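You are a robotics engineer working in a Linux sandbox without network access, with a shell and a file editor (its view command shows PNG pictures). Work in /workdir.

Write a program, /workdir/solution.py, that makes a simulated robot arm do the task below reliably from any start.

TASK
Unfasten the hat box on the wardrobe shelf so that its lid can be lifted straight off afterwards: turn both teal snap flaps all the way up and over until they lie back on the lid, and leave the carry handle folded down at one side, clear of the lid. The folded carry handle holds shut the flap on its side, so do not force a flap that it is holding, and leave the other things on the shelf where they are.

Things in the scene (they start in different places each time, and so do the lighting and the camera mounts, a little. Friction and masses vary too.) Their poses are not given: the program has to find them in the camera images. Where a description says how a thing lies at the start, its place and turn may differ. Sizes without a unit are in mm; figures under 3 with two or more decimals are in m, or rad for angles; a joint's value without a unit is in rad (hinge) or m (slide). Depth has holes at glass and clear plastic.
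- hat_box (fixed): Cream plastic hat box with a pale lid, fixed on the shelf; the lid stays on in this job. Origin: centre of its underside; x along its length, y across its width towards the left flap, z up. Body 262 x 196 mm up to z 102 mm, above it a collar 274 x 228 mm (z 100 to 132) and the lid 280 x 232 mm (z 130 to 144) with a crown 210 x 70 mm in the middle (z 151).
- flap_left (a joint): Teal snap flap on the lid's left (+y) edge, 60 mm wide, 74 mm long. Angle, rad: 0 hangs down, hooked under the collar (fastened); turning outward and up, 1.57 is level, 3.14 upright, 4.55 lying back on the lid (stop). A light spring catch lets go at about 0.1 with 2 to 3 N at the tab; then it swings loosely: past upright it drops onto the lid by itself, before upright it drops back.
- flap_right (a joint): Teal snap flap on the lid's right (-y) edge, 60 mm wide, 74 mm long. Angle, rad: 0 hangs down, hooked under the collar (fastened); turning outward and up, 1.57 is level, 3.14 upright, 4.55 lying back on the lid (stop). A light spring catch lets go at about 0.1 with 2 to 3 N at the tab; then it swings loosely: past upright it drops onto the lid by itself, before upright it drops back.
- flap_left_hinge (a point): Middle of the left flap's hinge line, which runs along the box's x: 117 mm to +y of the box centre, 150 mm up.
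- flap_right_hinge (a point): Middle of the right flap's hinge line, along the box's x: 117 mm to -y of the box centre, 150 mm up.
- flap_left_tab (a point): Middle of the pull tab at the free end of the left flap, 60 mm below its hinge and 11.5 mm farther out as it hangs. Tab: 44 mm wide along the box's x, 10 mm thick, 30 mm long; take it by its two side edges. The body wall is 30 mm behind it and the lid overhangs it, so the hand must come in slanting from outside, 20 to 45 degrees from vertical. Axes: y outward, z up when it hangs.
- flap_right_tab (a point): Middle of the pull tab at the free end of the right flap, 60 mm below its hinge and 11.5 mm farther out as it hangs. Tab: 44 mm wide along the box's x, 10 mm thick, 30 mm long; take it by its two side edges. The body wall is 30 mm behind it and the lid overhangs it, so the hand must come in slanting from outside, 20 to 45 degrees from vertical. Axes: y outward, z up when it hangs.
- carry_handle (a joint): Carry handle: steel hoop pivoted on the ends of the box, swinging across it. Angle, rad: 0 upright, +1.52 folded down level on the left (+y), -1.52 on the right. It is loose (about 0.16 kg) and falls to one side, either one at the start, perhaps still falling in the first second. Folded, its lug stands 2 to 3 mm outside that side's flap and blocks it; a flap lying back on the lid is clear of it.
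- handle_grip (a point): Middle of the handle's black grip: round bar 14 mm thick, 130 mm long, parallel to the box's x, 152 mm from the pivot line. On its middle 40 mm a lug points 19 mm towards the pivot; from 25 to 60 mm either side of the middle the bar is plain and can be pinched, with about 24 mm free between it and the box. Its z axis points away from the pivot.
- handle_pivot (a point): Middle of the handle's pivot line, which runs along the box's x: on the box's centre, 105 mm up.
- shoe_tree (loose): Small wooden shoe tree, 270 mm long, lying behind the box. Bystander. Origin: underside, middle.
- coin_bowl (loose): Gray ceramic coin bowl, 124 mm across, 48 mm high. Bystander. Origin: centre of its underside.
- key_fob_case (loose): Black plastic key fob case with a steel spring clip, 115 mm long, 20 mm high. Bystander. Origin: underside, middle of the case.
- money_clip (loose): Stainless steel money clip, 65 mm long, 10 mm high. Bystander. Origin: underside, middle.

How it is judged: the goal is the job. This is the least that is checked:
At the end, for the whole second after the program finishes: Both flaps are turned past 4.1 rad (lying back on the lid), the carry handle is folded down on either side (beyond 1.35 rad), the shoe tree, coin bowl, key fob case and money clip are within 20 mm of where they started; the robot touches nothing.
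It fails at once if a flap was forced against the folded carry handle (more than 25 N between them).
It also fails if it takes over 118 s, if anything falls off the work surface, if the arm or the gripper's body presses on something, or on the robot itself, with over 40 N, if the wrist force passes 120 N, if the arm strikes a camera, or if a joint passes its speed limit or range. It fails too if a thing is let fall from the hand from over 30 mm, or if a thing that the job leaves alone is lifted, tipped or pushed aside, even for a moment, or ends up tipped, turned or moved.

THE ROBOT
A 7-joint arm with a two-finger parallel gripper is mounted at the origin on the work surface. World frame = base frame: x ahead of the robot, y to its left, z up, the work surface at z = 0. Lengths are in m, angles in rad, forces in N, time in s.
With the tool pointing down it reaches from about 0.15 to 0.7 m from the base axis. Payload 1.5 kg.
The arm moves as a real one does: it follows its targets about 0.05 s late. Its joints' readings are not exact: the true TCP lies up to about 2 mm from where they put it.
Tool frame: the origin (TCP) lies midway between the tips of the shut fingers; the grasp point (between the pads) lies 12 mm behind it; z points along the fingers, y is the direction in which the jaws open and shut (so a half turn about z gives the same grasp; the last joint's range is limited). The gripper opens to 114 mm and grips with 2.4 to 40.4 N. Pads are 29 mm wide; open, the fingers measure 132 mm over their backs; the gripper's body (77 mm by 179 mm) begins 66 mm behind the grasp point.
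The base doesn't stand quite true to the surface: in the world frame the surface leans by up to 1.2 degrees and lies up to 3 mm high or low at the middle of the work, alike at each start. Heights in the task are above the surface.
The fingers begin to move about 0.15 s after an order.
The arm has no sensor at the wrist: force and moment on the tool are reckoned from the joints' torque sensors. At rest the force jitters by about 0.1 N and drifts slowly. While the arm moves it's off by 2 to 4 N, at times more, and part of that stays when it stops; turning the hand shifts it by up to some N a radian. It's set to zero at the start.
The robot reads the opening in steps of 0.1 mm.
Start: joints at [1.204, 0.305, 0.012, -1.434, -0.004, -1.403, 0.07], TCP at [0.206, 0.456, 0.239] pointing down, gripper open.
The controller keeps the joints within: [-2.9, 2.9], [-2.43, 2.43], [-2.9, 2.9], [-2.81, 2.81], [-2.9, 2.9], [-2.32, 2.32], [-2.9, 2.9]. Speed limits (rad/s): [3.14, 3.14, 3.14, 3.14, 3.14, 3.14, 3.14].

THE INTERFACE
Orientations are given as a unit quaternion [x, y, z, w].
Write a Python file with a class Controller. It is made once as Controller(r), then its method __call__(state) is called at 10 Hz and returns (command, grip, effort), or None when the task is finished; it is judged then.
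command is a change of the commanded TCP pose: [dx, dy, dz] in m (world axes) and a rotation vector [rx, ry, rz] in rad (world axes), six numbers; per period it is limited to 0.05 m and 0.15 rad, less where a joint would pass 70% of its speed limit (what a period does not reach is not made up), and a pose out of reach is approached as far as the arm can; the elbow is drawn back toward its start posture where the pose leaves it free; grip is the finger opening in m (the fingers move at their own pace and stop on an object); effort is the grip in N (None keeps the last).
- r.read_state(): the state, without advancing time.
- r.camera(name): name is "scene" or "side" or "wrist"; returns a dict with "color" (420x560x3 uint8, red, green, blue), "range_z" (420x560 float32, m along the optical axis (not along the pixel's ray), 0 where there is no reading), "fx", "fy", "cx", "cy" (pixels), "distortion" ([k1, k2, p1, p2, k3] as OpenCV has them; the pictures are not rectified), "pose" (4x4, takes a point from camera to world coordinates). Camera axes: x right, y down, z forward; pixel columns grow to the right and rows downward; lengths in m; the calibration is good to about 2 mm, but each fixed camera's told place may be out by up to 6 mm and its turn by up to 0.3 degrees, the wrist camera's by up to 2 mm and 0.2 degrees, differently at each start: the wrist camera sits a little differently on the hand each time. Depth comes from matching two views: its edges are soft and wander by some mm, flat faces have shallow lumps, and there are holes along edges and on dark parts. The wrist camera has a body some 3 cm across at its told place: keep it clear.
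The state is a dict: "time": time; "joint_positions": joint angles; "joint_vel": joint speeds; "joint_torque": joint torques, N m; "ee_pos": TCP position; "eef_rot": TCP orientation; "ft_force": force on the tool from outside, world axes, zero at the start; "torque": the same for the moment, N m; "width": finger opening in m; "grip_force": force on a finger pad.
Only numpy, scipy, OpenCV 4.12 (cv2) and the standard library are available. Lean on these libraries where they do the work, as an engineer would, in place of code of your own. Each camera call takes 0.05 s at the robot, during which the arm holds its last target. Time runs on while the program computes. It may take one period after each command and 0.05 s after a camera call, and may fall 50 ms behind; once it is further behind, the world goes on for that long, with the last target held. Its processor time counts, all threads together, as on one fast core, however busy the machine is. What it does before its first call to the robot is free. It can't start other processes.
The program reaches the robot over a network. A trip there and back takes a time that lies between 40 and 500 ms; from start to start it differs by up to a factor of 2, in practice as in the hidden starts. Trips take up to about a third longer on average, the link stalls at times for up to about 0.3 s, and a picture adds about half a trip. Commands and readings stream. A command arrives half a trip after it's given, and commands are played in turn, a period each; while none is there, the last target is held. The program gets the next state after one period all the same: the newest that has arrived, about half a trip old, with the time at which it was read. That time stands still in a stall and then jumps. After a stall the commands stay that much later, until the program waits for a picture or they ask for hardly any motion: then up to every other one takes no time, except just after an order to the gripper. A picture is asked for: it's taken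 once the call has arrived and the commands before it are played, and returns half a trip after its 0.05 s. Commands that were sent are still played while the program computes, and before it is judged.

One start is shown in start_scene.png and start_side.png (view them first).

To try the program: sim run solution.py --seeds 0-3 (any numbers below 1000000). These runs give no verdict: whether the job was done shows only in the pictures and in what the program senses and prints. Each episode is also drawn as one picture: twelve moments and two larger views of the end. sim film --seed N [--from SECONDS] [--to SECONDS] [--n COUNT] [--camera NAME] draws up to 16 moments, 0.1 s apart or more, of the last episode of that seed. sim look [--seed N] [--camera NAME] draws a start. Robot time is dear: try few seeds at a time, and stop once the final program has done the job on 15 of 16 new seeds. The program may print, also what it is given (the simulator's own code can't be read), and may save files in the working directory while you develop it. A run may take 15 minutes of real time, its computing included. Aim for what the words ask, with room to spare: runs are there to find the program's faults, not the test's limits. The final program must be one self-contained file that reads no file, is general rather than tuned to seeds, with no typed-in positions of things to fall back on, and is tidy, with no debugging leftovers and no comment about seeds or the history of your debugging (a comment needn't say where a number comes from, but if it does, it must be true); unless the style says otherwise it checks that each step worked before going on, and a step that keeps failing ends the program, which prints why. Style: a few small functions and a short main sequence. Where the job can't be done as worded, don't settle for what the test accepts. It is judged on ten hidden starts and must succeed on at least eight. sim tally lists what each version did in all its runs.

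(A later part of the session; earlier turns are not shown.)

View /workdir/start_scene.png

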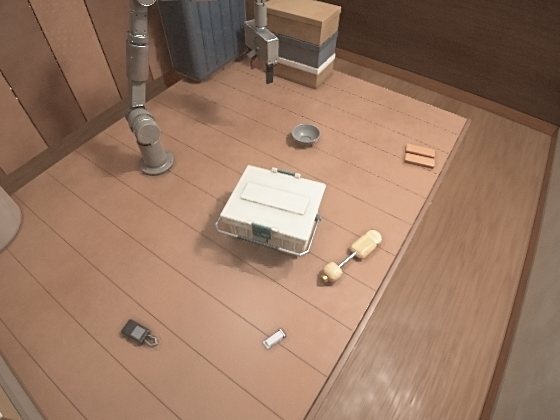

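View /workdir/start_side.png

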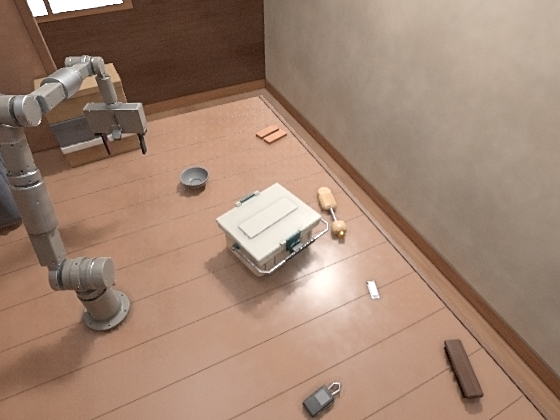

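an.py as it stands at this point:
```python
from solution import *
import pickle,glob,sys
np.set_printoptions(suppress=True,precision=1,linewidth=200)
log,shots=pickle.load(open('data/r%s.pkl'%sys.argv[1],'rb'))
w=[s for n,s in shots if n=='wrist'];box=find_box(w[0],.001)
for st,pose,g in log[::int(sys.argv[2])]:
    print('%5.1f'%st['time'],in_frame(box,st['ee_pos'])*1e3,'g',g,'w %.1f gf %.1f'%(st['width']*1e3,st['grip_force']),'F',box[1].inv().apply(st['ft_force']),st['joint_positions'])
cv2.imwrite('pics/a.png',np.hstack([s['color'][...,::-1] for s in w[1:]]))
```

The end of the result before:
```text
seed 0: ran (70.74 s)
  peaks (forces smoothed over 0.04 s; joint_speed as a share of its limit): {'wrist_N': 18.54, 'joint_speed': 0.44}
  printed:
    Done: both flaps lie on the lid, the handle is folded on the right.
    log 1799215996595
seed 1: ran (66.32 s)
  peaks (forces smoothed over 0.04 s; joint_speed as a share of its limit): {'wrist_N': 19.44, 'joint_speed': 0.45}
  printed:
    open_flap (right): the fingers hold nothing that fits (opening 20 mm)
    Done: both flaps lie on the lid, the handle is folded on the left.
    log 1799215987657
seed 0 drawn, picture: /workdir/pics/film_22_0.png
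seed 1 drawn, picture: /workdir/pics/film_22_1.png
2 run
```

```bash
cd /workdir; python3 an.py 1799215987657 4; cp pics/a.png pics/b.png;  python3 an.py 1799215996595 4 | cut -c1-95
```

View /workdir/pics/film_22_1.png

View /workdir/pics/b.png

```text
  0.0 [-343.6  421.8  226.7] g 0.114 w 114.2 gf 0.0 F [0. 0. 0.] [ 1.2  0.3  0.  -1.4  0.  -1.4  0.1]
  0.6 [-342.2  421.4  252.3] g 0.114 w 114.0 gf 0.0 F [ 1.7  0.9 -1.7] [ 1.2  0.3  0.  -1.4 -0.  -1.5  0.1]
  1.0 [-337.6  417.1  278.9] g 0.114 w 114.0 gf 0.0 F [-0.7  1.1  0.7] [ 1.2  0.3  0.  -1.3 -0.  -1.5  0.1]
  1.4 [-304.5  368.8  281.6] g 0.114 w 114.0 gf 0.0 F [-0.2  0.7 -0.7] [ 1.1  0.2 -0.  -1.4 -0.  -1.5  0.1]
  1.8 [-251.6  289.   287.8] g 0.114 w 114.0 gf 0.0 F [-0.8  1.4 -1.1] [ 1.   0.2 -0.1 -1.5 -0.  -1.4  0.1]
  2.2 [-184.9  189.5  295.5] g 0.114 w 114.0 gf 0.0 F [-0.3  1.2  0.2] [ 0.9  0.1 -0.2 -1.5 -0.  -1.4  0.1]
  2.6 [-126.8   99.4  302.8] g 0.114 w 114.0 gf 0.0 F [-2.1  1.1 -1. ] [ 0.7  0.2 -0.3 -1.5  0.  -1.4  0.1]
  3.0 [-82.8  33.6 308. ] g 0.114 w 114.0 gf 0.0 F [-2.4  0.6 -1. ] [ 0.5  0.2 -0.3 -1.4  0.  -1.3  0.1]
  3.4 [-62.7  12.8 309.8] g 0.114 w 114.0 gf 0.0 F [-3.1  1.1  0.4] [ 0.5  0.2 -0.3 -1.4  0.1 -1.3  0.1]
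  3.8 [-60.2  15.2 309.8] g 0.114 w 114.0 gf 0.0 F [-2.6  2.7 -2.1] [ 0.4  0.2 -0.3 -1.4  0.  -1.3  0.1]
  4.2 [-61.6  13.6 310.1] g 0.114 w 114.0 gf 0.0 F [-2.6  1.6 -1.5] [ 0.4  0.2 -0.2 -1.4  0.  -1.3  0.1]
  4.6 [-61.8  13.6 310. ] g 0.114 w 114.0 gf 0.0 F [-3.3  1.5 -1.7] [ 0.4  0.2 -0.2 -1.4  0.  -1.3  0.1]
  5.0 [-61.8  13.6 309.9] g 0.114 w 114.0 gf 0.0 F [-3.4  1.4 -1.4] [ 0.4  0.2 -0.2 -1.4  0.  -1.3  0.1]
  5.4 [-61.8  13.6 309.9] g 0.114 w 114.0 gf 0.0 F [-3.3  1.6 -1.1] [ 0.3  0.2 -0.1 -1.4  0.  -1.3  0.1]
  5.8 [-61.8  13.6 309.9] g 0.114 w 114.0 gf 0.0 F [-3.5  1.5 -0.9] [ 0.3  0.2 -0.1 -1.4  0.  -1.3  0.1]
  6.2 [-61.8  13.6 309.9] g 0.114 w 114.0 gf 0.0 F [-3.7  1.6 -0.9] [ 0.3  0.2 -0.1 -1.4 -0.  -1.3  0.1]
  7.2 [-61.5  14.6 309.6] g 0.08 w 113.8 gf 0.0 F [-3.2  1.2 -1.4] [ 0.3  0.2 -0.1 -1.4 -0.  -1.3  0.1]
  7.6 [-55.   31.8 294.1] g 0.08 w 80.6 gf 0.0 F [-1.6 -0.5  1.1] [ 0.3  0.2 -0.  -1.4  0.  -1.3 -0.1]
  8.0 [-40.2  65.8 261.6] g 0.08 w 80.0 gf 0.0 F [ 0.5 -1.2  1.2] [ 0.3  0.3  0.  -1.4  0.  -1.3 -0.4]
  8.4 [-21.5 107.7 222.9] g 0.08 w 80.0 gf 0.0 F [-0.4 -0.4  0.7] [ 0.3  0.4  0.1 -1.3 -0.  -1.3 -0.8]
  8.8 [ -6.3 139.2 192.7] g 0.08 w 80.0 gf 0.0 F [2.8 2.8 0. ] [ 0.3  0.5  0.2 -1.2 -0.1 -1.4 -1.1]
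  9.2 [  0.5 153.5 181.6] g 0.08 w 80.0 gf 0.0 F [1.8 0.5 1.4] [ 0.3  0.6  0.2 -1.2 -0.1 -1.4 -1.2]
  9.6 [  0.2 153.1 181. ] g 0.08 w 80.0 gf 0.0 F [1.6 1.9 0.5] [ 0.3  0.6  0.2 -1.2 -0.1 -1.4 -1.2]
 10.0 [  0.  153.1 181. ] g 0.08 w 80.0 gf 0.0 F [0.9 1.9 0.6] [ 0.3  0.6  0.2 -1.2 -0.1 -1.4 -1.2]
 10.4 [  0. 153. 181.] g 0.08 w 80.0 gf 0.0 F [1.2 1.7 0.7] [ 0.3  0.6  0.2 -1.2 -0.1 -1.4 -1.2]
 10.8 [  0. 153. 181.] g 0.08 w 80.0 gf 0.0 F [1.4 1.7 0.8] [ 0.3  0.6  0.2 -1.2 -0.1 -1.4 -1.2]
 11.2 [ -0. 153. 181.] g 0.08 w 80.0 gf 0.0 F [1.6 1.8 0.7] [ 0.3  0.6  0.1 -1.2 -0.1 -1.4 -1.2]
 11.6 [ -0. 153. 181.] g 0.08 w 80.0 gf 0.0 F [1.7 1.7 0.7] [ 0.3  0.6  0.1 -1.2 -0.1 -1.4 -1.2]
 12.0 [ -0.1 153.  180.2] g 0.08 w 80.0 gf 0.0 F [2.1 1.7 0.8] [ 0.3  0.6  0.1 -1.2 -0.1 -1.4 -1.2]
 12.4 [  0.7 148.6 160.4] g 0.08 w 80.0 gf 0.0 F [0.9 1.7 0.5] [ 0.4  0.6  0.1 -1.2 -0.1 -1.4 -1.2]
 12.8 [ -0.  140.3 121.3] g 0.08 w 80.0 gf 0.0 F [ 1.   2.7 -0.1] [ 0.5  0.7  0.  -1.2 -0.2 -1.4 -1.1]
 13.2 [  0.2 132.   86.9] g 0.08 w 80.0 gf 0.0 F [0.1 2.1 0.3] [ 0.6  0.8 -0.  -1.2 -0.3 -1.4 -1. ]
 13.6 [ -0.5 127.7  72.5] g 0.08 w 80.0 gf 0.0 F [2.6 3.1 0.6] [ 0.6  0.8 -0.  -1.2 -0.4 -1.4 -1. ]
 14.0 [ -0.6 127.2  72.7] g 0.0 w 80.0 gf 0.0 F [ 1.5  3.8 -0.9] [ 0.6  0.8 -0.  -1.2 -0.4 -1.4 -1. ]
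 14.4 [ -0.1 127.8  73. ] g 0.0 w 73.8 gf 0.0 F [ 1.3  3.5 -0.1] [ 0.6  0.8 -0.  -1.2 -0.4 -1.4 -1. ]
 14.8 [  2.7 128.1  72.9] g 0.0 w 44.0 gf 8.0 F [ 5.3  2.4 -2. ] [ 0.6  0.8 -0.1 -1.2 -0.4 -1.4 -1. ]
 15.2 [  2.6 128.   72.9] g 0.0 w 44.0 gf 8.0 F [ 7.   3.3 -2.2] [ 0.6  0.8 -0.1 -1.2 -0.4 -1.4 -1. ]
 15.6 [  2.5 128.2  72.9] g 0.0 w 44.0 gf 8.0 F [ 7.6  1.8 -1.6] [ 0.6  0.8 -0.1 -1.2 -0.4 -1.4 -1. ]
 16.0 [  2.5 132.4  73.7] g 0.0 w 44.0 gf 8.3 F [ 6.8 -0.2 -2.3] [ 0.6  0.8 -0.  -1.2 -0.3 -1.3 -1. ]
 16.4 [  2.4 147.5  78.8] g 0.0 w 44.0 gf 8.0 F [ 7.4  1.1 -2.8] [ 0.5  0.7  0.  -1.3 -0.2 -1.3 -1.1]
 16.8 [  2.3 165.5  90.6] g 0.0 w 44.0 gf 8.0 F [ 8.8  1.6 -4.5] [ 0.4  0.7  0.1 -1.3 -0.1 -1.2 -1.2]
 17.2 [  2.1 180.7 109.9] g 0.0 w 44.0 gf 8.0 F [ 9.1  3.3 -2.6] [ 0.4  0.6  0.1 -1.3  0.  -1.2 -1.2]
 17.6 [  1.9 188.7 136.2] g 0.0 w 44.0 gf 8.0 F [ 9.3  4.8 -2.5] [ 0.3  0.6  0.1 -1.3  0.1 -1.2 -1.3]
 18.0 [  1.8 185.  166.1] g 0.0 w 44.0 gf 8.0 F [ 9.1  4.3 -2.8] [ 0.2  0.6  0.2 -1.2  0.2 -1.3 -1.3]
 18.4 [  1.7 168.2 191.8] g 0.0 w 44.0 gf 8.0 F [9.  4.5 0.3] [ 0.2  0.5  0.2 -1.2  0.2 -1.3 -1.4]
 18.8 [  1.6 141.6 207.3] g 0.0 w 44.0 gf 8.0 F [9.5 3.4 0.9] [ 0.1  0.5  0.2 -1.2  0.2 -1.4 -1.4]
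 19.2 [  1.7 111.3 210. ] g 0.0 w 44.0 gf 8.0 F [ 6.4  2.6 -0.2] [ 0.1  0.5  0.2 -1.2  0.3 -1.4 -1.5]
 19.6 [  1.7  90.5 204.3] g 0.0 w 44.0 gf 8.0 F [ 9.8  4.4 -4.3] [ 0.   0.5  0.2 -1.2  0.3 -1.4 -1.5]
 20.0 [  1.8  73.6 193.6] g 0.0 w 44.0 gf 8.0 F [ 8.4  4.3 -1.6] [ 0.   0.5  0.2 -1.2  0.3 -1.4 -1.6]
 20.4 [  1.9  62.2 180.8] g 0.0 w 44.0 gf 8.0 F [ 7.   3.8 -1.1] [-0.   0.5  0.2 -1.3  0.3 -1.3 -1.6]
 20.8 [  1.9  56.5 170.8] g 0.0 w 44.0 gf 8.0 F [6.5 1.6 1. ] [-0.   0.5  0.2 -1.3  0.3 -1.3 -1.6]
 21.2 [  2.   54.6 166.3] g 0.0 w 44.0 gf 8.0 F [ 8.8  2.  -0.4] [-0.   0.5  0.2 -1.3  0.3 -1.3 -1.6]
 21.6 [  2.   54.5 166. ] g 0.0 w 44.0 gf 8.0 F [8.9 2.2 0.1] [-0.   0.5  0.2 -1.3  0.3 -1.3 -1.6]
 22.0 [  2.   54.5 165.9] g 0.08 w 44.0 gf 8.0 F [ 8.2  2.2 -0.1] [-0.   0.5  0.2 -1.3  0.3 -1.3 -1.6]
 22.4 [ -3.2  50.4 162.5] g 0.08 w 78.9 gf 0.0 F [ 1.2  1.3 -0.4] [-0.   0.5  0.2 -1.3  0.3 -1.3 -1.6]
 22.8 [ -2.7  52.3 162.4] g 0.08 w 80.0 gf 0.0 F [ 1.8  1.6 -0.1] [-0.   0.5  0.2 -1.3  0.3 -1.3 -1.6]
 23.2 [ -1.7  53.3 194.1] g 0.08 w 80.0 gf 0.0 F [ 0.9  0.6 -1.1] [-0.   0.5  0.2 -1.2  0.3 -1.4 -1.6]
 23.6 [  0.3  53.9 232.2] g 0.114 w 80.0 gf 0.0 F [ 1.8  2.  -1.4] [-0.   0.5  0.2 -1.2  0.3 -1.5 -1.6]
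 24.0 [ -6.4  49.9 240.4] g 0.114 w 109.0 gf 0.0 F [ 2.   1.7 -0.9] [-0.   0.5  0.2 -1.2  0.3 -1.4 -1.4]
 24.4 [-24.2  43.1 258.3] g 0.114 w 114.0 gf 0.0 F [-0.5  2.  -2. ] [ 0.   0.4  0.1 -1.3  0.3 -1.3 -1.1]
 24.8 [-46.6  34.  281.5] g 0.114 w 114.0 gf 0.0 F [-0.3  1.  -0.1] [ 0.1  0.2 -0.  -1.4  0.2 -1.3 -0.6]
 25.2 [-65.8  27.2 301.4] g 0.114 w 114.0 gf 0.0 F [-2.1  1.  -0.4] [ 0.2  0.2 -0.1 -1.4  0.1 -1.3 -0.1]
 25.6 [-76.5  22.7 310. ] g 0.114 w 114.0 gf 0.0 F [-2.3  0.8 -1.7] [ 0.3  0.2 -0.1 -1.4  0.  -1.3  0.1]
 26.0 [-74.9  20.7 310.8] g 0.114 w 114.0 gf 0.0 F [-1.4  1.3 -0.7] [ 0.3  0.2 -0.1 -1.4  0.  -1.3  0.1]
 26.6 [-74.8  19.9 309.9] g 0.034 w 114.0 gf 0.0 F [-2.2  0.1 -1.1] [ 0.3  0.2 -0.1 -1.4 -0.  -1.3  0.1]
 27.0 [-73.7  -4.6 292.4] g 0.034 w 96.3 gf 0.0 F [-2.1  0.8  1.6] [ 0.2  0.2 -0.1 -1.4  0.  -1.3  0.1]
 27.4 [-71.  -85.2 227.8] g 0.034 w 51.1 gf 0.0 F [-3.1  1.4 -0.5] [ 0.1  0.3 -0.1 -1.4  0.1 -1.3 -0.1]
 27.8 [ -67.1 -150.3  181.2] g 0.034 w 34.0 gf 0.0 F [-2.   1.6 -0.3] [-0.   0.4 -0.1 -1.4  0.1 -1.3 -0.2]
 28.2 [ -64.7 -148.6  178.4] g 0.034 w 34.0 gf 0.0 F [-1.   0.2 -0.1] [-0.1  0.4 -0.1 -1.4  0.1 -1.3 -0.2]
 28.6 [ -64.6 -150.7  178.1] g 0.034 w 34.0 gf 0.0 F [-2.2  0.6 -0.5] [-0.1  0.4 -0.1 -1.4  0.  -1.3 -0.2]
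 29.1 [ -65.8 -150.6  178.8] g 0.034 w 34.0 gf 0.0 F [-0.6  1.7 -1.2] [-0.1  0.4 -0.  -1.4  0.  -1.3 -0.2]
 29.4 [ -66.1 -150.5  178.8] g 0.034 w 34.0 gf 0.0 F [-1.   1.7 -1.2] [-0.1  0.4 -0.  -1.4  0.  -1.3 -0.2]
 29.8 [ -66.  -150.5  178.8] g 0.034 w 34.0 gf 0.0 F [-1.   1.7 -0.9] [-0.1  0.4 -0.  -1.4  0.  -1.3 -0.2]
 30.2 [ -65.9 -150.5  177.8] g 0.034 w 34.0 gf 0.0 F [-0.8  2.7 -0.8] [-0.1  0.4 -0.  -1.4  0.  -1.3 -0.2]
 30.6 [ -65.8 -150.9  154.9] g 0.034 w 34.0 gf 0.0 F [-2.9  2.   0. ] [-0.1  0.4 -0.  -1.5  0.  -1.2 -0.2]
 31.0 [ -66.  -151.5  116.2] g 0.034 w 34.0 gf 0.0 F [-2.2  0.4 -0.4] [-0.1  0.5 -0.  -1.5  0.  -1.1 -0.2]
 31.4 [ -65.9 -151.8   98.7] g 0.034 w 34.0 gf 0.0 F [-2.2  0.4  1. ] [-0.1  0.5 -0.  -1.5  0.  -1.1 -0.2]
 31.8 [ -66.  -151.8   98.4] g 0.0 w 34.0 gf 0.0 F [-3.3  0.9  0.7] [-0.1  0.5 -0.  -1.5  0.  -1.1 -0.2]
 32.2 [ -66.  -151.8   98.1] g 0.0 w 27.8 gf 0.0 F [-2.8  0.8  0.5] [-0.1  0.5  0.  -1.5  0.  -1.1 -0.2]
 32.6 [ -66.1 -153.1   98.1] g 0.0 w 13.7 gf 8.0 F [-2.8 -0.1  1.3] [-0.1  0.5  0.  -1.5  0.  -1.1 -0.2]
 33.0 [ -66.1 -153.    98.1] g 0.0 w 13.7 gf 8.0 F [-2.7 -0.8  1.7] [-0.1  0.5  0.  -1.5  0.  -1.1 -0.2]
 33.4 [ -66.2 -153.   100.6] g 0.0 w 13.7 gf 8.0 F [ 1.  -2.5 -2.1] [-0.1  0.5  0.  -1.5  0.  -1.1 -0.2]
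 33.8 [ -66.3 -152.1  109.7] g 0.0 w 13.7 gf 8.0 F [ 1.4 -1.9 -2.3] [-0.1  0.5  0.  -1.5  0.  -1.1 -0.2]
 34.2 [ -66.4 -149.3  125.8] g 0.0 w 13.7 gf 8.0 F [ 1.8 -3.6 -1.4] [-0.1  0.5  0.  -1.5  0.  -1.2 -0.2]
 34.6 [ -66.5 -143.   147.4] g 0.0 w 13.7 gf 8.0 F [ 2.5 -2.9 -0.2] [-0.1  0.4  0.  -1.5  0.  -1.2 -0.2]
 35.0 [ -66.6 -130.9  172.9] g 0.0 w 13.7 gf 8.0 F [ 2.3 -2.7 -1.3] [-0.1  0.4  0.  -1.4  0.  -1.3 -0.2]
 35.4 [ -66.7 -111.6  199.4] g 0.0 w 13.7 gf 8.0 F [ 0.9 -3.4  1.4] [-0.1  0.4  0.  -1.4  0.  -1.3 -0.1]
 35.9 [-66.8 -84.  224. ] g 0.0 w 13.7 gf 8.0 F [ 1.2 -3.6  4.1] [-0.   0.4  0.  -1.4 -0.  -1.4 -0.1]
 36.2 [-67.  -48.1 240.7] g 0.0 w 13.7 gf 8.0 F [-1.3 -1.8  5.3] [ 0.   0.3  0.1 -1.4 -0.  -1.4  0. ]
 36.6 [-67.   -3.6 245.9] g 0.0 w 13.7 gf 8.0 F [-0.8 -1.9  4.1] [ 0.1  0.3  0.1 -1.3 -0.  -1.4  0.1]
 37.0 [-67.   40.7 240.9] g 0.0 w 13.7 gf 8.0 F [-1.3 -0.9  1.2] [ 0.2  0.3  0.1 -1.4 -0.  -1.4  0.2]
 37.5 [-66.9  77.4 223.9] g 0.0 w 13.7 gf 8.0 F [-0.8 -0.4  1. ] [ 0.3  0.4  0.1 -1.4 -0.  -1.4  0.2]
 37.8 [-66.8 105.3 201.9] g 0.0 w 13.7 gf 8.0 F [-3.2  1.1  0. ] [ 0.3  0.4  0.1 -1.4 -0.  -1.4  0.3]
 38.2 [-66.7 126.4 177.2] g 0.0 w 13.7 gf 8.0 F [-2.9 -0.4 -1. ] [ 0.3  0.4  0.1 -1.4 -0.  -1.3  0.3]
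 38.6 [-66.5 139.8 152. ] g 0.0 w 13.7 gf 8.0 F [-2.9 -0.9 -0.1] [ 0.4  0.4  0.1 -1.5 -0.  -1.2  0.4]
 39.0 [-66.4 146.5 130.7] g 0.0 w 13.7 gf 8.0 F [-4.9 -1.5  0.1] [ 0.4  0.5  0.1 -1.5 -0.  -1.2  0.4]
 39.4 [-66.3 149.2 115. ] g 0.0 w 13.7 gf 8.0 F [-8.3 -2.  -0.9] [ 0.4  0.5  0.1 -1.5 -0.  -1.2  0.4]
 39.8 [-66.2 149.8 106.8] g 0.0 w 13.7 gf 8.0 F [-8.5 -1.6  2.8] [ 0.4  0.5  0.1 -1.5 -0.  -1.1  0.4]
 40.2 [-66.2 149.8 106.7] g 0.0 w 13.7 gf 8.0 F [-9.9 -2.   6.4] [ 0.4  0.5  0.1 -1.5 -0.  -1.1  0.4]
 40.6 [-66.2 149.8 106.6] g 0.034 w 13.7 gf 8.0 F [-9.3 -1.4  7.7] [ 0.4  0.5  0.1 -1.5 -0.  -1.1  0.4]
 41.0 [-66.8 157.7 103.9] g 0.034 w 32.9 gf 0.0 F [-2.   1.5  0. ] [ 0.4  0.5  0.1 -1.5 -0.  -1.1  0.4]
 41.4 [-65.2 154.4 103.9] g 0.034 w 34.0 gf 0.0 F [-3.5  0.8  1.2] [ 0.4  0.5  0.  -1.5 -0.  -1.1  0.4]
 41.8 [-66.  152.5 103.6] g 0.034 w 34.0 gf 0.0 F [-2.6 -0.   0.5] [ 0.4  0.5  0.  -1.5 -0.  -1.1  0.4]
 42.2 [-66.3 152.3 130.3] g 0.034 w 34.0 gf 0.0 F [-3.2 -0.2 -0.4] [ 0.4  0.5  0.  -1.5 -0.  -1.2  0.4]
 42.6 [-65.6 151.9 172.3] g 0.114 w 34.0 gf 0.0 F [-2.7  1.   0.6] [ 0.4  0.4  0.  -1.4 -0.  -1.3  0.4]
 43.0 [-68.9 121.8 206.8] g 0.114 w 57.3 gf 0.0 F [-1.6  1.1 -0.1] [ 0.4  0.4  0.  -1.4 -0.  -1.3  0.3]
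 43.4 [-74.5  48.6 281. ] g 0.114 w 102.5 gf 0.0 F [-2.3  1.4 -0.8] [ 0.3  0.2 -0.  -1.4 -0.  -1.3  0.2]
 43.8 [-76.2  17.5 309.9] g 0.114 w 114.0 gf 0.0 F [-1.5  0.8 -0.1] [ 0.3  0.2 -0.  -1.4 -0.  -1.3  0.1]
 44.6 [-75.2  19.6 310.1] g 0.08 w 114.0 gf 0.0 F [-2.4  0.2 -1.7] [ 0.3  0.2 -0.  -1.4 -0.  -1.3  0.1]
 45.0 [-71.8  12.4 305.9] g 0.08 w 97.2 gf 0.0 F [-1.8 -0.2 -0.2] [ 0.3  0.2 -0.  -1.4 -0.  -1.3  0.2]
 45.4 [-56.2 -22.4 280.4] g 0.08 w 80.0 gf 0.0 F [-3.2  3.5 -0.8] [ 0.2  0.3 -0.1 -1.4 -0.  -1.3  0.4]
 45.8 [-33.8 -72.2 243.3] g 0.08 w 80.0 gf 0.0 F [-3.1  1.9 -0.8] [ 0.2  0.4 -0.1 -1.3  0.  -1.3  0.8]
 46.2 [ -12.2 -121.2  207. ] g 0.08 w 80.0 gf 0.0 F [-5.2  2.4 -0.8] [ 0.1  0.5 -0.2 -1.2  0.1 -1.4  1.1]
 46.6 [  -0.3 -152.3  186.2] g 0.08 w 80.0 gf 0.0 F [-3.3  3.  -0.4] [ 0.   0.6 -0.2 -1.1  0.1 -1.4  1.3]
 47.0 [   2.1 -153.6  181.1] g 0.08 w 80.0 gf 0.0 F [-3.2  3.6  0.3] [-0.   0.6 -0.1 -1.1  0.1 -1.4  1.3]
 47.4 [   1.3 -154.6  180.2] g 0.08 w 80.0 gf 0.0 F [-3.9  3.6 -0.7] [-0.   0.6 -0.1 -1.1  0.1 -1.4  1.3]
 47.8 [   0.4 -154.5  181.2] g 0.08 w 80.0 gf 0.0 F [-2.4  3.3  0.6] [-0.   0.6 -0.1 -1.2  0.1 -1.4  1.4]
 48.2 [   0.4 -154.5  181.2] g 0.08 w 80.0 gf 0.0 F [-1.8  3.8  1. ] [-0.1  0.6 -0.1 -1.2  0.1 -1.4  1.4]
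 48.6 [   0.5 -154.5  181.2] g 0.08 w 80.0 gf 0.0 F [-1.5  3.9  1.1] [-0.1  0.6 -0.  -1.2  0.  -1.4  1.4]
 49.0 [   0.5 -154.5  181.2] g 0.08 w 80.0 gf 0.0 F [-1.6  3.8  1.2] [-0.1  0.6 -0.  -1.2  0.  -1.4  1.4]
 49.4 [   0.5 -154.5  181.2] g 0.08 w 80.0 gf 0.0 F [-1.5  3.7  1.2] [-0.1  0.6 -0.  -1.2  0.  -1.4  1.4]
 49.8 [   0.5 -154.4  181.2] g 0.08 w 80.0 gf 0.0 F [-1.5  3.7  1.5] [-0.1  0.6  0.  -1.2  0.  -1.4  1.4]
 50.2 [   0.7 -151.2  170.6] g 0.08 w 80.0 gf 0.0 F [-2.7  4.5  2. ] [-0.1  0.6  0.  -1.2  0.1 -1.4  1.4]
 50.6 [   0.2 -143.1  132.6] g 0.08 w 80.0 gf 0.0 F [-3.2  3.3  1.8] [-0.2  0.6  0.1 -1.2  0.2 -1.4  1.3]
 51.0 [  -0.2 -134.3   94.4] g 0.08 w 80.0 gf 0.0 F [-3.4  4.7  1.3] [-0.3  0.7  0.2 -1.2  0.3 -1.3  1.2]
 51.4 [  -0.8 -131.    73.5] g 0.08 w 80.0 gf 0.0 F [-3.1  3.3  0.9] [-0.4  0.8  0.2 -1.2  0.3 -1.3  1.1]
 51.8 [   0.8 -124.9   73. ] g 0.08 w 80.0 gf 0.0 F [-2.4  3.7  0.6] [-0.4  0.8  0.2 -1.2  0.3 -1.3  1.1]
 52.2 [  -0.1 -127.9   72.3] g 0.08 w 80.0 gf 0.0 F [-2.5  3.4  0.5] [-0.4  0.8  0.2 -1.2  0.3 -1.3  1.2]
 52.6 [  -0.2 -127.9   72.1] g 0.0 w 80.0 gf 0.0 F [-2.6  2.9  0.8] [-0.4  0.8  0.2 -1.2  0.3 -1.3  1.2]
 53.0 [   2.9 -127.6   71.8] g 0.0 w 44.1 gf 8.2 F [1.7 1.7 1. ] [-0.4  0.8  0.2 -1.2  0.3 -1.3  1.2]
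 53.4 [   2.9 -127.7   71.9] g 0.0 w 44.1 gf 8.0 F [ 1.8  3.  -0.5] [-0.4  0.8  0.2 -1.2  0.3 -1.3  1.2]
 53.8 [   2.8 -128.1   72. ] g 0.0 w 44.2 gf 8.0 F [ 4.7  2.  -5.1] [-0.4  0.7  0.2 -1.2  0.3 -1.3  1.2]
 54.2 [   2.7 -130.8   72.3] g 0.0 w 44.3 gf 8.0 F [  5.1   4.8 -10.9] [-0.4  0.7  0.2 -1.3  0.3 -1.3  1.2]
 54.6 [   2.7 -148.7   78.1] g 0.0 w 44.2 gf 8.0 F [ 4.8  0.6 -5.8] [-0.3  0.7  0.2 -1.3  0.2 -1.2  1.3]
 55.0 [   2.6 -165.1   89. ] g 0.0 w 44.1 gf 8.0 F [ 6.4  1.8 -5.7] [-0.2  0.7  0.1 -1.3  0.  -1.2  1.3]
 55.4 [   2.6 -178.9  107.3] g 0.0 w 44.0 gf 9.4 F [ 5.1  1.6 -4.9] [-0.1  0.6  0.  -1.3 -0.1 -1.2  1.4]
 55.8 [   2.4 -185.9  131.5] g 0.0 w 44.0 gf 9.7 F [ 6.5  0.7 -4.3] [-0.1  0.6  0.  -1.3 -0.1 -1.2  1.5]
 56.2 [   2.2 -183.1  159.4] g 0.0 w 44.0 gf 12.8 F [ 5.3  2.3 -3.6] [-0.   0.6 -0.  -1.3 -0.2 -1.3  1.5]
 56.6 [   2.1 -165.9  186. ] g 0.0 w 43.8 gf 12.3 F [ 6.7  1.3 -3.7] [ 0.   0.6 -0.  -1.3 -0.2 -1.3  1.6]
 57.0 [   1.5 -140.6  198.7] g 0.0 w 42.5 gf 10.2 F [  7.1   1.3 -11.7] [ 0.1  0.5 -0.  -1.2 -0.3 -1.4  1.6]
 57.4 [   1.6 -115.6  204.7] g 0.0 w 19.4 gf 8.0 F [  9.6   1.5 -14.6] [ 0.2  0.5 -0.  -1.2 -0.3 -1.4  1.7]
 57.8 [   1.6 -115.7  205. ] g 0.08 w 19.4 gf 8.0 F [  9.4   2.1 -13.9] [ 0.2  0.5 -0.  -1.2 -0.3 -1.4  1.7]
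 58.2 [  -1.7 -115.6  206.4] g 0.08 w 26.4 gf 2.8 F [ 4.5  2.9 -6.3] [ 0.2  0.5 -0.  -1.2 -0.3 -1.4  1.7]
 58.6 [  -3.8 -117.2  212.6] g 0.08 w 70.0 gf 0.0 F [-3.5  5.1 -0.8] [ 0.2  0.5 -0.  -1.2 -0.3 -1.4  1.7]
 59.0 [  -3.1 -118.   213.6] g 0.08 w 80.0 gf 0.0 F [-2.4  4.7 -2.3] [ 0.2  0.5 -0.  -1.2 -0.3 -1.4  1.7]
< truncated lines 146-172 >
....4 -1.4 -0.1] [ 0.4  0.  -0.2 -1.6  0.  -
  5.5 [-71.3  15.4 316.1] g 0.114 w 114.0 gf 0.0 F [ 1.3 -1.4 -0.1] [ 0.4  0.  -0.2 -1.6  0.  -
  5.9 [-71.3  15.3 316.1] g 0.114 w 114.0 gf 0.0 F [ 1.4 -1.5 -0.2] [ 0.4  0.  -0.2 -1.6  0.  -
  7.1 [-71.3  15.3 316.1] g 0.08 w 114.0 gf 0.0 F [ 1.  -1.1 -0.1] [ 0.4  0.  -0.2 -1.6  0.  -1
  7.5 [-68.5   6.2 309.3] g 0.08 w 93.4 gf 0.0 F [ 1.6 -3.2 -0.4] [ 0.3  0.  -0.1 -1.6  0.  -1.
  7.9 [-54.5 -28.2 278.6] g 0.08 w 80.0 gf 0.0 F [ 2.  -3.9  1.4] [ 0.3  0.1 -0.2 -1.6  0.  -1.
  8.3 [-33.4 -75.7 240.5] g 0.08 w 80.0 gf 0.0 F [ 1.4 -4.1 -0.4] [ 0.2  0.3 -0.2 -1.5  0.1 -1.
  8.7 [ -14.  -120.6  204.5] g 0.08 w 80.0 gf 0.0 F [-0.4 -6.4  0.2] [ 0.1  0.4 -0.2 -1.4  0.1 
  9.1 [  -2.1 -151.   182.7] g 0.08 w 80.0 gf 0.0 F [-2.8 -6.  -0.7] [ 0.1  0.5 -0.2 -1.3  0.1 
  9.4 [   0.6 -152.9  179.6] g 0.08 w 80.0 gf 0.0 F [-2.2 -6.2 -0.6] [ 0.   0.5 -0.2 -1.3  0.1 
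  9.9 [   0.7 -153.2  180.9] g 0.08 w 80.0 gf 0.0 F [-1.6 -7.1  0.3] [ 0.   0.5 -0.2 -1.3  0.1 
 10.2 [  -0.  -153.   181.1] g 0.08 w 80.0 gf 0.0 F [-1.8 -7.5  0.6] [ 0.   0.5 -0.1 -1.3  0.1 
 10.7 [  -0.1 -153.   181. ] g 0.08 w 80.0 gf 0.0 F [-1.5 -7.5  0.7] [-0.   0.5 -0.1 -1.3  0.1 
 11.1 [  -0.1 -153.   181. ] g 0.08 w 80.0 gf 0.0 F [-1.6 -7.4  0.7] [-0.   0.5 -0.1 -1.3  0.1 
 11.5 [  -0.1 -153.   181. ] g 0.08 w 80.0 gf 0.0 F [-1.8 -7.4  0.4] [-0.   0.5 -0.1 -1.3  0.  
 11.9 [  -0.1 -153.   181. ] g 0.08 w 80.0 gf 0.0 F [-1.7 -7.3  0.4] [-0.   0.5 -0.  -1.3  0.  
 12.2 [  -0.1 -153.   181. ] g 0.08 w 80.0 gf 0.0 F [-1.6 -7.3  0.3] [-0.   0.5 -0.  -1.3  0.  
 12.7 [   0.3 -151.6  177.6] g 0.08 w 80.0 gf 0.0 F [-0.7 -7.2 -0.5] [-0.1  0.5 -0.  -1.3  0.1 
 13.1 [  -0.3 -144.7  144.4] g 0.08 w 80.0 gf 0.0 F [-0.2 -6.3  0.2] [-0.2  0.6  0.  -1.3  0.1 
 13.5 [  -1.6 -136.3  104.3] g 0.08 w 80.0 gf 0.0 F [-2.3 -6.1 -1.5] [-0.3  0.6  0.1 -1.3  0.2 
 13.9 [  -0.3 -129.4   77.5] g 0.08 w 80.0 gf 0.0 F [-1.5 -5.3 -0.1] [-0.3  0.7  0.2 -1.3  0.3 
 14.2 [   0.4 -127.5   73.1] g 0.08 w 80.0 gf 0.0 F [-1.5 -5.4 -1.5] [-0.3  0.7  0.2 -1.3  0.3 
 14.7 [   0.8 -128.3   73. ] g 0.08 w 80.0 gf 0.0 F [-1.9 -6.6 -3. ] [-0.3  0.7  0.2 -1.3  0.3 
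 15.1 [   0.  -127.9   72.1] g 0.08 w 80.0 gf 0.0 F [-1.9 -6.3 -1.9] [-0.4  0.7  0.2 -1.3  0.3 
 15.5 [  -1.  -127.3   72.5] g 0.08 w 80.0 gf 0.0 F [-2.2 -6.4 -2.6] [-0.4  0.7  0.2 -1.3  0.3 
 15.9 [  -1.  -127.5   73. ] g 0.08 w 80.0 gf 0.0 F [-1.3 -6.2 -2.7] [-0.4  0.7  0.2 -1.3  0.3 
 16.3 [  -1.3 -128.8   72.9] g 0.08 w 80.0 gf 0.0 F [-1.9 -5.8 -1.5] [-0.4  0.7  0.2 -1.3  0.3 
 16.6 [  -0.4 -127.8   73. ] g 0.0 w 80.0 gf 0.0 F [-1.5 -5.3 -2.7] [-0.4  0.7  0.2 -1.3  0.3 -
 17.1 [  -0.2 -127.8   73.1] g 0.0 w 55.7 gf 0.0 F [-1.4 -6.  -2.5] [-0.4  0.7  0.2 -1.3  0.3 -
 17.5 [   3.2 -127.8   73. ] g 0.0 w 44.0 gf 8.0 F [ 2.9 -9.2 -7.6] [-0.4  0.7  0.2 -1.3  0.3 -
 17.9 [   3.1 -128.    73. ] g 0.0 w 44.0 gf 8.0 F [  5.4  -7.1 -10.2] [-0.4  0.7  0.2 -1.3  0.
 18.3 [   3.1 -129.1   73.3] g 0.0 w 44.1 gf 8.0 F [  4.6  -5.6 -10.9] [-0.3  0.7  0.2 -1.3  0.
 18.6 [   3.1 -141.9   76.7] g 0.0 w 44.1 gf 8.1 F [ 6.2 -6.4 -9.6] [-0.3  0.7  0.2 -1.4  0.2 -
 19.1 [   2.9 -158.3   84.9] g 0.0 w 44.1 gf 8.0 F [  7.4 -10.1  -9.8] [-0.2  0.6  0.1 -1.4  0.
 19.4 [   2.8 -175.2  101.2] g 0.0 w 44.1 gf 8.0 F [  7.5 -10.4  -5.9] [-0.1  0.6  0.  -1.4 -0.
 19.9 [   2.6 -186.3  125.3] g 0.0 w 44.0 gf 8.0 F [  5.4 -11.1  -3.7] [-0.1  0.5  0.  -1.4 -0.
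 20.3 [   2.4 -186.7  153.7] g 0.0 w 44.0 gf 8.0 F [  6.6 -10.4  -2.6] [ 0.   0.5 -0.  -1.4 -0.
 20.7 [   2.3 -174.4  180.8] g 0.0 w 44.0 gf 13.3 F [  7.9 -10.5  -3.6] [ 0.1  0.5 -0.  -1.4 -0
 21.1 [   2.2 -150.8  201.5] g 0.0 w 44.0 gf 8.0 F [ 3.7 -7.8 -2.2] [ 0.1  0.4 -0.  -1.4 -0.3 -
 21.5 [   2.  -120.5  207.5] g 0.0 w 44.0 gf 8.0 F [  5.7  -8.1 -11.8] [ 0.2  0.4 -0.  -1.4 -0.
 21.9 [  1.7 -99.  205. ] g 0.0 w 44.0 gf 8.0 F [  9.1 -14.5 -12.7] [ 0.2  0.4 -0.1 -1.5 -0.3 -
 22.2 [  1.8 -83.9 198.8] g 0.0 w 44.0 gf 8.0 F [  8.4 -13.8  -8.1] [ 0.3  0.4 -0.1 -1.5 -0.3 -
 22.7 [  1.8 -72.1 189.5] g 0.0 w 44.0 gf 8.0 F [  9.  -16.   -5.5] [ 0.3  0.4 -0.1 -1.5 -0.3 -
 23.1 [  2.  -64.9 180.4] g 0.0 w 44.0 gf 8.0 F [  7.  -14.9  -1.8] [ 0.3  0.4 -0.1 -1.6 -0.3 -
 23.5 [  2.1 -60.9 173.4] g 0.0 w 44.0 gf 9.9 F [  7.1 -11.9   1.6] [ 0.3  0.4 -0.1 -1.6 -0.3 -
 23.9 [  2.1 -60.2 172. ] g 0.0 w 44.0 gf 11.2 F [  5.7 -13.3   2.1] [ 0.4  0.4 -0.1 -1.6 -0.3 
 24.3 [  2.1 -60.1 171.9] g 0.08 w 44.0 gf 11.2 F [  6.5 -13.5   1.8] [ 0.4  0.4 -0.1 -1.6 -0.3
 24.7 [ -4.3 -53.  166.9] g 0.08 w 58.0 gf 0.0 F [-1.9 -6.   1.5] [ 0.4  0.4 -0.1 -1.6 -0.3 -1.
 25.1 [ -3.1 -51.5 162.9] g 0.08 w 80.0 gf 0.0 F [-1.6 -7.   0.5] [ 0.4  0.4 -0.1 -1.6 -0.3 -1.
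 25.5 [ -4.2 -52.5 162.5] g 0.08 w 80.0 gf 0.0 F [-1.6 -6.2  0.1] [ 0.4  0.4 -0.1 -1.6 -0.3 -1.
 25.9 [ -1.6 -53.  205.3] g 0.114 w 80.0 gf 0.0 F [-2.1 -4.8 -0. ] [ 0.4  0.4 -0.1 -1.5 -0.3 -1
 26.3 [  0.1 -51.9 232.4] g 0.114 w 80.0 gf 0.0 F [-2.  -6.7 -0.8] [ 0.4  0.4 -0.1 -1.4 -0.3 -1
 26.7 [ -8.  -43.9 242.7] g 0.114 w 112.8 gf 0.0 F [-0.4 -5.6  1.1] [ 0.4  0.3 -0.1 -1.5 -0.3 -
 26.9 [-20.9 -33.4 254.5] g 0.114 w 114.0 gf 0.0 F [-0.1 -6.5 -0.7] [ 0.3  0.2 -0.  -1.6 -0.3 -
 27.5 [-45.2 -10.8 278.9] g 0.114 w 114.0 gf 0.0 F [-0.4 -3.8  0.8] [ 0.3  0.1 -0.  -1.6 -0.2 -
 27.9 [-66.5   9.  296.6] g 0.114 w 114.0 gf 0.0 F [ 2.3 -2.4 -0.3] [ 0.3  0.  -0.  -1.6 -0.  -
 28.3 [-77.1  18.8 307.4] g 0.114 w 114.0 gf 0.0 F [ 1.5 -1.8  1.1] [ 0.2  0.  -0.  -1.6  0.  -
 29.1 [-75.4  18.8 310.2] g 0.034 w 114.0 gf 0.0 F [ 1.3 -1.9  0.2] [ 0.2  0.  -0.  -1.6  0.  -
 29.5 [-73.6  26.9 299.4] g 0.034 w 104.4 gf 0.0 F [ 0.5 -3.   1.3] [ 0.3  0.  -0.  -1.6  0.  -
 29.9 [-66.8 101.9 232.8] g 0.034 w 59.6 gf 0.0 F [ 1.  -1.6  0.2] [ 0.4  0.1  0.1 -1.7  0.  -1
 30.1 [-63.8 140.8 194.8] g 0.034 w 35.4 gf 0.0 F [ 1.3 -1.6 -0.7] [ 0.4  0.2  0.1 -1.7 -0.  -1
 30.7 [-64.8 153.6 178.3] g 0.034 w 34.0 gf 0.0 F [ 1.8 -1.7  0.9] [ 0.5  0.2  0.1 -1.7  0.  -1
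 31.1 [-64.3 153.7 178.8] g 0.034 w 34.0 gf 0.0 F [ 1.3 -2.2  0.7] [ 0.5  0.2  0.1 -1.7  0.  -1
 31.5 [-64.2 153.8 178.9] g 0.034 w 34.0 gf 0.0 F [ 1.8 -2.3  0.5] [ 0.5  0.2  0.1 -1.7  0.  -1
 31.9 [-64.2 153.8 178.9] g 0.034 w 34.0 gf 0.0 F [ 1.9 -2.5  0.6] [ 0.5  0.2  0.  -1.7  0.  -1
 32.3 [-64.2 153.8 178.9] g 0.034 w 34.0 gf 0.0 F [ 1.9 -2.4  0.7] [ 0.5  0.2  0.  -1.7  0.  -1
 32.7 [-64.2 153.8 178.9] g 0.034 w 34.0 gf 0.0 F [ 1.8 -2.4  0.7] [ 0.5  0.2  0.  -1.7  0.  -1
 33.1 [-64.2 153.7 178.8] g 0.034 w 34.0 gf 0.0 F [ 1.6 -2.1  1.1] [ 0.5  0.2  0.  -1.7  0.  -1
 33.5 [-63.8 153.5 161.8] g 0.034 w 34.0 gf 0.0 F [ 1.6 -0.3 -0.6] [ 0.5  0.2  0.  -1.7  0.  -1
 33.9 [-65.4 152.4 123.3] g 0.034 w 34.0 gf 0.0 F [ 1.2 -3.   0.4] [ 0.5  0.3 -0.  -1.8  0.  -1
 34.3 [-65.9 151.8  99.6] g 0.034 w 34.0 gf 0.0 F [ 2.4 -2.2 -0.6] [ 0.5  0.3 -0.  -1.8  0.  -1
 34.7 [-66.1 151.8  98.7] g 0.0 w 34.0 gf 0.0 F [ 2. -2.  1.] [ 0.5  0.3 -0.  -1.8  0.  -1.   0
 35.1 [-66.5 151.7  98.3] g 0.0 w 33.9 gf 0.0 F [ 2.7 -2.5 -0.4] [ 0.5  0.3 -0.  -1.8  0.  -1. 
 35.5 [-66.6 151.1  98.3] g 0.0 w 13.7 gf 8.0 F [ 1.8 -3.2 -1.1] [ 0.5  0.3 -0.  -1.8  0.  -1. 
 35.9 [-66.6 151.1  98.3] g 0.0 w 13.7 gf 8.0 F [ 0.6 -3.6 -1.3] [ 0.5  0.3 -0.  -1.8  0.  -1. 
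 36.3 [-66.6 151.1  99.5] g 0.0 w 13.7 gf 8.0 F [ 2.2 -2.8 -2.5] [ 0.5  0.3 -0.  -1.8  0.  -1. 
 36.7 [-66.6 150.6 106.2] g 0.0 w 13.7 gf 8.0 F [-0.3 -3.7 -2.6] [ 0.5  0.3 -0.  -1.8  0.  -1. 
 37.1 [-66.6 148.1 121.9] g 0.0 w 13.7 gf 8.0 F [-1.1 -5.1 -1.7] [ 0.5  0.3 -0.  -1.8  0.  -1.1
 37.5 [-66.5 142.5 141.7] g 0.0 w 13.7 gf 8.0 F [-1.7 -6.4 -4.9] [ 0.5  0.3 -0.  -1.7  0.  -1.1
 37.9 [-66.6 130.3 166.4] g 0.0 w 13.7 gf 8.0 F [-2.1 -5.1 -5.9] [ 0.5  0.2 -0.  -1.7  0.  -1.2
 38.3 [-66.7 111.5 191.4] g 0.0 w 13.7 gf 8.0 F [-0.8 -5.7 -7.6] [ 0.5  0.2 -0.  -1.7  0.  -1.3
 38.7 [-66.8  85.5 215.7] g 0.0 w 13.7 gf 8.0 F [-2.1 -5.9 -8.1] [ 0.4  0.2 -0.1 -1.6  0.  -1.3
 39.1 [-66.8  54.5 233.7] g 0.0 w 13.7 gf 8.0 F [-3.2 -1.8 -9.5] [ 0.4  0.2 -0.1 -1.6  0.  -1.4
 39.5 [-66.6  16.1 244.8] g 0.0 w 13.7 gf 8.0 F [-5.8  0.1 -6.2] [ 0.3  0.2 -0.1 -1.5  0.  -1.4
 39.9 [-66.  -25.3 244.9] g 0.0 w 13.7 gf 8.0 F [-6.1 -0.9 -0.5] [ 0.2  0.2 -0.1 -1.5  0.1 -1.4
 40.3 [-65.1 -65.  233.1] g 0.0 w 13.7 gf 8.0 F [-5.3 -0.2 -1.3] [ 0.1  0.3 -0.1 -1.5  0.1 -1.4
 40.7 [-64.5 -96.5 214.5] g 0.0 w 13.8 gf 8.0 F [-7.3  0.2 -2.1] [ 0.1  0.3 -0.1 -1.5  0.1 -1.3
 41.1 [ -63.9 -121.6  189.5] g 0.0 w 13.8 gf 8.0 F [-5.5 -0.5 -2.4] [ 0.   0.3 -0.1 -1.5  0.1 -
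 41.5 [ -63.4 -137.4  164.4] g 0.0 w 13.8 gf 8.0 F [-7.1  0.5 -2.2] [-0.   0.4 -0.1 -1.6  0.1 -
 41.9 [ -63.  -146.1  142. ] g 0.0 w 13.8 gf 8.0 F [-5.2 -0.5 -0.6] [-0.   0.4 -0.1 -1.6  0.1 -
 42.3 [ -62.7 -150.1  124.7] g 0.0 w 13.8 gf 8.0 F [-6.2 -1.3 -0.3] [-0.1  0.4 -0.1 -1.6  0.1 -
 42.7 [ -62.5 -151.4  114.2] g 0.0 w 13.8 gf 8.0 F [-4.3 -1.  -1.7] [-0.1  0.4 -0.1 -1.6  0.1 -
 43.1 [ -62.5 -151.7  110.5] g 0.0 w 13.8 gf 8.0 F [-6.  -0.5 -0.3] [-0.1  0.4 -0.1 -1.6  0.1 -
 43.5 [ -62.5 -151.7  109.9] g 0.034 w 13.8 gf 8.0 F [-5.5  0.6 -0.7] [-0.1  0.4 -0.  -1.6  0. 
 43.9 [ -56.5 -148.5  109.3] g 0.034 w 28.8 gf 0.0 F [ 1.4 -2.1 -1.3] [-0.1  0.4 -0.  -1.6  0. 
 44.3 [ -64.7 -150.7  104.6] g 0.034 w 34.0 gf 0.0 F [ 1.7 -1.1 -0.3] [-0.1  0.4 -0.  -1.6  0. 
 44.7 [ -66.2 -150.6  104. ] g 0.034 w 34.0 gf 0.0 F [ 1.9 -2.1 -1.5] [-0.1  0.4 -0.  -1.6  0. 
 45.1 [ -66.  -150.9  149.3] g 0.114 w 34.0 gf 0.0 F [ 0.9 -2.1 -0.5] [-0.1  0.4 -0.  -1.6  0. 
 45.5 [ -66.2 -149.2  175.1] g 0.114 w 34.0 gf 0.0 F [ 1.2 -2.4 -1. ] [-0.1  0.4 -0.  -1.5  0. 
 45.9 [-70.6 -84.8 226.2] g 0.114 w 75.3 gf 0.0 F [ 2.3 -1.8 -1.5] [-0.   0.2 -0.  -1.6  0.1 -1
 46.3 [-75.8  -2.6 292.3] g 0.114 w 113.4 gf 0.0 F [-0.2 -1.   0.4] [ 0.1  0.   0.  -1.6  0.1 -
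 46.7 [-76.7  20.7 309.4] g 0.114 w 114.0 gf 0.0 F [ 1.2 -2.5  0.8] [ 0.2 -0.   0.1 -1.6  0.  -
 47.1 [-76.8  19.7 308.7] g 0.114 w 114.0 gf 0.0 F [ 2.  -1.   0.2] [ 0.2 -0.   0.  -1.6  0.  -
 47.5 [-77.   19.7 307.3] g 0.114 w 114.0 gf 0.0 F [ 1.5 -2.   0.9] [ 0.2 -0.   0.  -1.6  0.  -
 47.9 [-76.3  19.6 308.3] g 0.114 w 114.0 gf 0.0 F [ 1.7 -2.   1. ] [ 0.2 -0.   0.  -1.6  0.  -
 48.3 [-76.1  19.6 308.5] g 0.114 w 114.0 gf 0.0 F [ 0.8 -2.3  0.6] [ 0.2 -0.   0.  -1.6  0.  -
 49.2 [-76.   19.6 308.5] g 0.08 w 114.0 gf 0.0 F [ 1.1 -2.1  0.9] [ 0.2  0.  -0.  -1.6  0.  -1
 49.6 [-73.9  22.7 304.9] g 0.08 w 103.5 gf 0.0 F [ 0.4 -2.1 -0.3] [ 0.2  0.  -0.  -1.6  0.1 -1
 50.0 [-60.6  45.4 282.4] g 0.08 w 80.1 gf 0.0 F [ 1.6 -1.1  0.4] [ 0.2  0.1  0.  -1.6  0.1 -1.
 50.4 [-39.1  83.  246.8] g 0.08 w 80.0 gf 0.0 F [-0.2  0.1 -0.1] [ 0.3  0.2  0.1 -1.6  0.1 -1.
 50.7 [-21.5 112.8 218.2] g 0.08 w 80.0 gf 0.0 F [-1.1  1.4 -0. ] [ 0.3  0.2  0.1 -1.6  0.  -1.
 51.2 [ -2.4 143.8 187.9] g 0.08 w 80.0 gf 0.0 F [-1.3  1.3  0.5] [ 0.3  0.3  0.2 -1.5 -0.  -1.
 51.6 [  0.8 153.5 181. ] g 0.08 w 80.0 gf 0.0 F [-1.8  0.6  0.6] [ 0.4  0.4  0.2 -1.5 -0.  -1.
 52.0 [  0.1 153.  181.1] g 0.08 w 80.0 gf 0.0 F [-3.6 -0.5 -1.2] [ 0.4  0.4  0.2 -1.5 -0.  -1.
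 52.4 [  0. 153. 181.] g 0.08 w 80.0 gf 0.0 F [-3.9 -0.5 -2.3] [ 0.4  0.4  0.1 -1.5 -0.  -1.3 -
 52.8 [ -0. 153. 181.] g 0.08 w 80.0 gf 0.0 F [-3.5 -0.7 -2.4] [ 0.4  0.4  0.1 -1.5 -0.  -1.3 -
 53.2 [ -0. 153. 181.] g 0.08 w 80.0 gf 0.0 F [-3.5 -0.7 -2.2] [ 0.4  0.4  0.1 -1.5 -0.  -1.3 -
 53.6 [ -0. 153. 181.] g 0.08 w 80.0 gf 0.0 F [-3.5 -0.5 -2.2] [ 0.4  0.4  0.1 -1.5 -0.  -1.3 -
 54.0 [ -0. 153. 181.] g 0.08 w 80.0 gf 0.0 F [-3.6 -0.7 -2.3] [ 0.4  0.4  0.1 -1.5 -0.  -1.3 -
 54.4 [ -0. 153. 181.] g 0.08 w 80.0 gf 0.0 F [-3.5 -0.5 -1.9] [ 0.4  0.4  0.1 -1.5 -0.  -1.3 -
 54.8 [  2.2 151.8 175. ] g 0.08 w 80.0 gf 0.0 F [-3.4  1.7 -0.1] [ 0.5  0.4  0.1 -1.5 -0.  -1.
 55.2 [  0.6 145.  143.1] g 0.08 w 80.0 gf 0.0 F [-2.5  1.9 -0.4] [ 0.6  0.4  0.  -1.5 -0.2 -1.
 55.6 [  0.6 136.7 103.8] g 0.08 w 80.0 gf 0.0 F [-3.6 -0.5 -0.1] [ 0.7  0.5 -0.  -1.6 -0.3 -1.
 56.0 [  0.2 129.7  77.2] g 0.08 w 80.0 gf 0.0 F [-2.7  0.7 -1.2] [ 0.8  0.6 -0.1 -1.6 -0.4 -1.
 56.4 [  0.1 127.3  73.2] g 0.08 w 80.0 gf 0.0 F [-2.8  0.5 -2.4] [ 0.8  0.6 -0.1 -1.6 -0.4 -1.
 56.8 [ -0.7 127.5  72.6] g 0.0 w 80.0 gf 0.0 F [-3.7  0.8 -0.6] [ 0.8  0.6 -0.1 -1.6 -0.4 -1.2
 57.2 [ -0.4 127.7  72.7] g 0.0 w 52.8 gf 0.0 F [-3.6  0.2 -1. ] [ 0.8  0.6 -0.1 -1.6 -0.4 -1.1
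 57.6 [  2.9 128.   72.8] g 0.0 w 44.0 gf 8.0 F [ 2.8  0.4 -6. ] [ 0.8  0.6 -0.1 -1.6 -0.4 -1.1
 58.0 [  2.7 128.   72.8] g 0.0 w 44.0 gf 8.0 F [ 5.5  1.9 -5.4] [ 0.8  0.6 -0.1 -1.6 -0.4 -1.1
 58.4 [  2.7 132.3  73.5] g 0.0 w 44.0 gf 8.0 F [ 5.6 -0.4 -6.6] [ 0.7  0.6 -0.1 -1.6 -0.3 -1.1
 58.8 [  2.7 146.5  77.9] g 0.0 w 44.0 gf 8.0 F [ 4.6  1.  -4.9] [ 0.7  0.5 -0.  -1.6 -0.2 -1.1
 59.2 [  2.5 162.3  87. ] g 0.0 w 44.0 gf 8.0 F [ 6.7  0.5 -5.3] [ 0.6  0.5  0.  -1.6 -0.1 -1.1
 59.6 [  2.4 178.7 104.7] g 0.0 w 44.0 gf 8.0 F [ 7.2  1.  -3.8] [ 0.5  0.4  0.  -1.6  0.1 -1.1
 60.0 [  2.3 188.9 130.2] g 0.0 w 44.0 gf 8.0 F [ 6.3  2.  -2.7] [ 0.4  0.4  0.1 -1.6  0.2 -1.1
 60.4 [  2.2 187.7 159.6] g 0.0 w 44.0 gf 8.0 F [ 6.   3.  -1.8] [ 0.4  0.4  0.1 -1.5  0.2 -1.2
 60.8 [  2.1 174.1 186. ] g 0.0 w 44.0 gf 8.0 F [ 5.   3.1 -0.8] [ 0.3  0.4  0.1 -1.5  0.3 -1.3
 61.2 [  2.  150.6 203.8] g 0.0 w 44.0 gf 8.0 F [ 5.7  2.6 -0.4] [ 0.2  0.4  0.1 -1.5  0.3 -1.3
 61.6 [  1.9 120.8 210.6] g 0.0 w 44.0 gf 8.0 F [ 7.7  3.6 -6.4] [ 0.2  0.4  0.1 -1.4  0.3 -1.4
 62.0 [  2.   97.7 206.8] g 0.0 w 44.0 gf 8.0 F [ 7.4  4.6 -2.8] [ 0.1  0.4  0.1 -1.4  0.3 -1.4
 62.4 [  2.2  79.2 196.9] g 0.0 w 44.0 gf 8.0 F [ 3.7  4.  -2.4] [ 0.1  0.4  0.1 -1.4  0.3 -1.4
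 62.8 [  2.3  66.3 183.9] g 0.0 w 44.0 gf 8.0 F [ 3.7  5.2 -0.7] [ 0.1  0.4  0.1 -1.4  0.3 -1.4
 63.2 [  2.3  59.5 172.9] g 0.0 w 44.0 gf 8.0 F [3.1 3.9 0.8] [ 0.1  0.4  0.1 -1.5  0.3 -1.3 -1
 63.6 [  2.3  56.9 166.8] g 0.0 w 44.0 gf 8.0 F [2.9 2.2 1.1] [ 0.   0.4  0.1 -1.5  0.3 -1.3 -1
 64.0 [  2.4  56.5 165.8] g 0.0 w 44.0 gf 8.0 F [3.2 2.6 1. ] [ 0.   0.4  0.1 -1.5  0.3 -1.3 -1
 64.4 [  2.4  56.4 165.4] g 0.08 w 44.0 gf 8.0 F [2.7 2.  2.9] [ 0.   0.4  0.1 -1.5  0.3 -1.3 -
 64.8 [ -4.2  49.1 162.3] g 0.08 w 71.1 gf 0.0 F [-3.5  1.5  1.3] [ 0.   0.4  0.1 -1.5  0.3 -1.
 65.2 [ -3.2  52.7 161.9] g 0.08 w 80.0 gf 0.0 F [-3.5  1.3  0. ] [ 0.   0.4  0.1 -1.5  0.3 -1.
 65.6 [ -3.   52.5 161.8] g 0.08 w 80.0 gf 0.0 F [-2.6  1.6  0.8] [ 0.   0.4  0.1 -1.5  0.3 -1.
 66.0 [ -2.1  53.1 191.1] g 0.08 w 80.0 gf 0.0 F [-3.   1.1  0.2] [ 0.   0.4  0.1 -1.4  0.3 -1.
 66.4 [  0.6  53.7 231.1] g 0.114 w 80.0 gf 0.0 F [-2.3  0.1  0.4] [ 0.   0.4  0.1 -1.4  0.3 -1
 66.8 [ -1.8  51.1 238. ] g 0.114 w 96.8 gf 0.0 F [-2.8  0.2  0.6] [ 0.   0.4  0.1 -1.4  0.3 -1
 67.2 [-17.7  44.4 254.3] g 0.114 w 114.0 gf 0.0 F [-0.3  0.1  1. ] [ 0.   0.3  0.  -1.5  0.3 -
 67.6 [-41.2  35.7 276.9] g 0.114 w 114.0 gf 0.0 F [0.4 0.8 0.2] [ 0.1  0.1 -0.  -1.5  0.3 -1.3
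 68.0 [-61.9  28.6 298.4] g 0.114 w 114.0 gf 0.0 F [ 0.3 -0.2  0.3] [ 0.2  0.  -0.  -1.6  0.2 -
 68.4 [-74.3  21.8 311.1] g 0.114 w 114.0 gf 0.0 F [ 0.9 -2.1  0.2] [ 0.2  0.  -0.  -1.6  0.1 -
 68.8 [-75.4  20.3 311.7] g 0.114 w 114.0 gf 0.0 F [ 0.8 -0.4 -0. ] [ 0.2  0.  -0.  -1.6  0.  -
```

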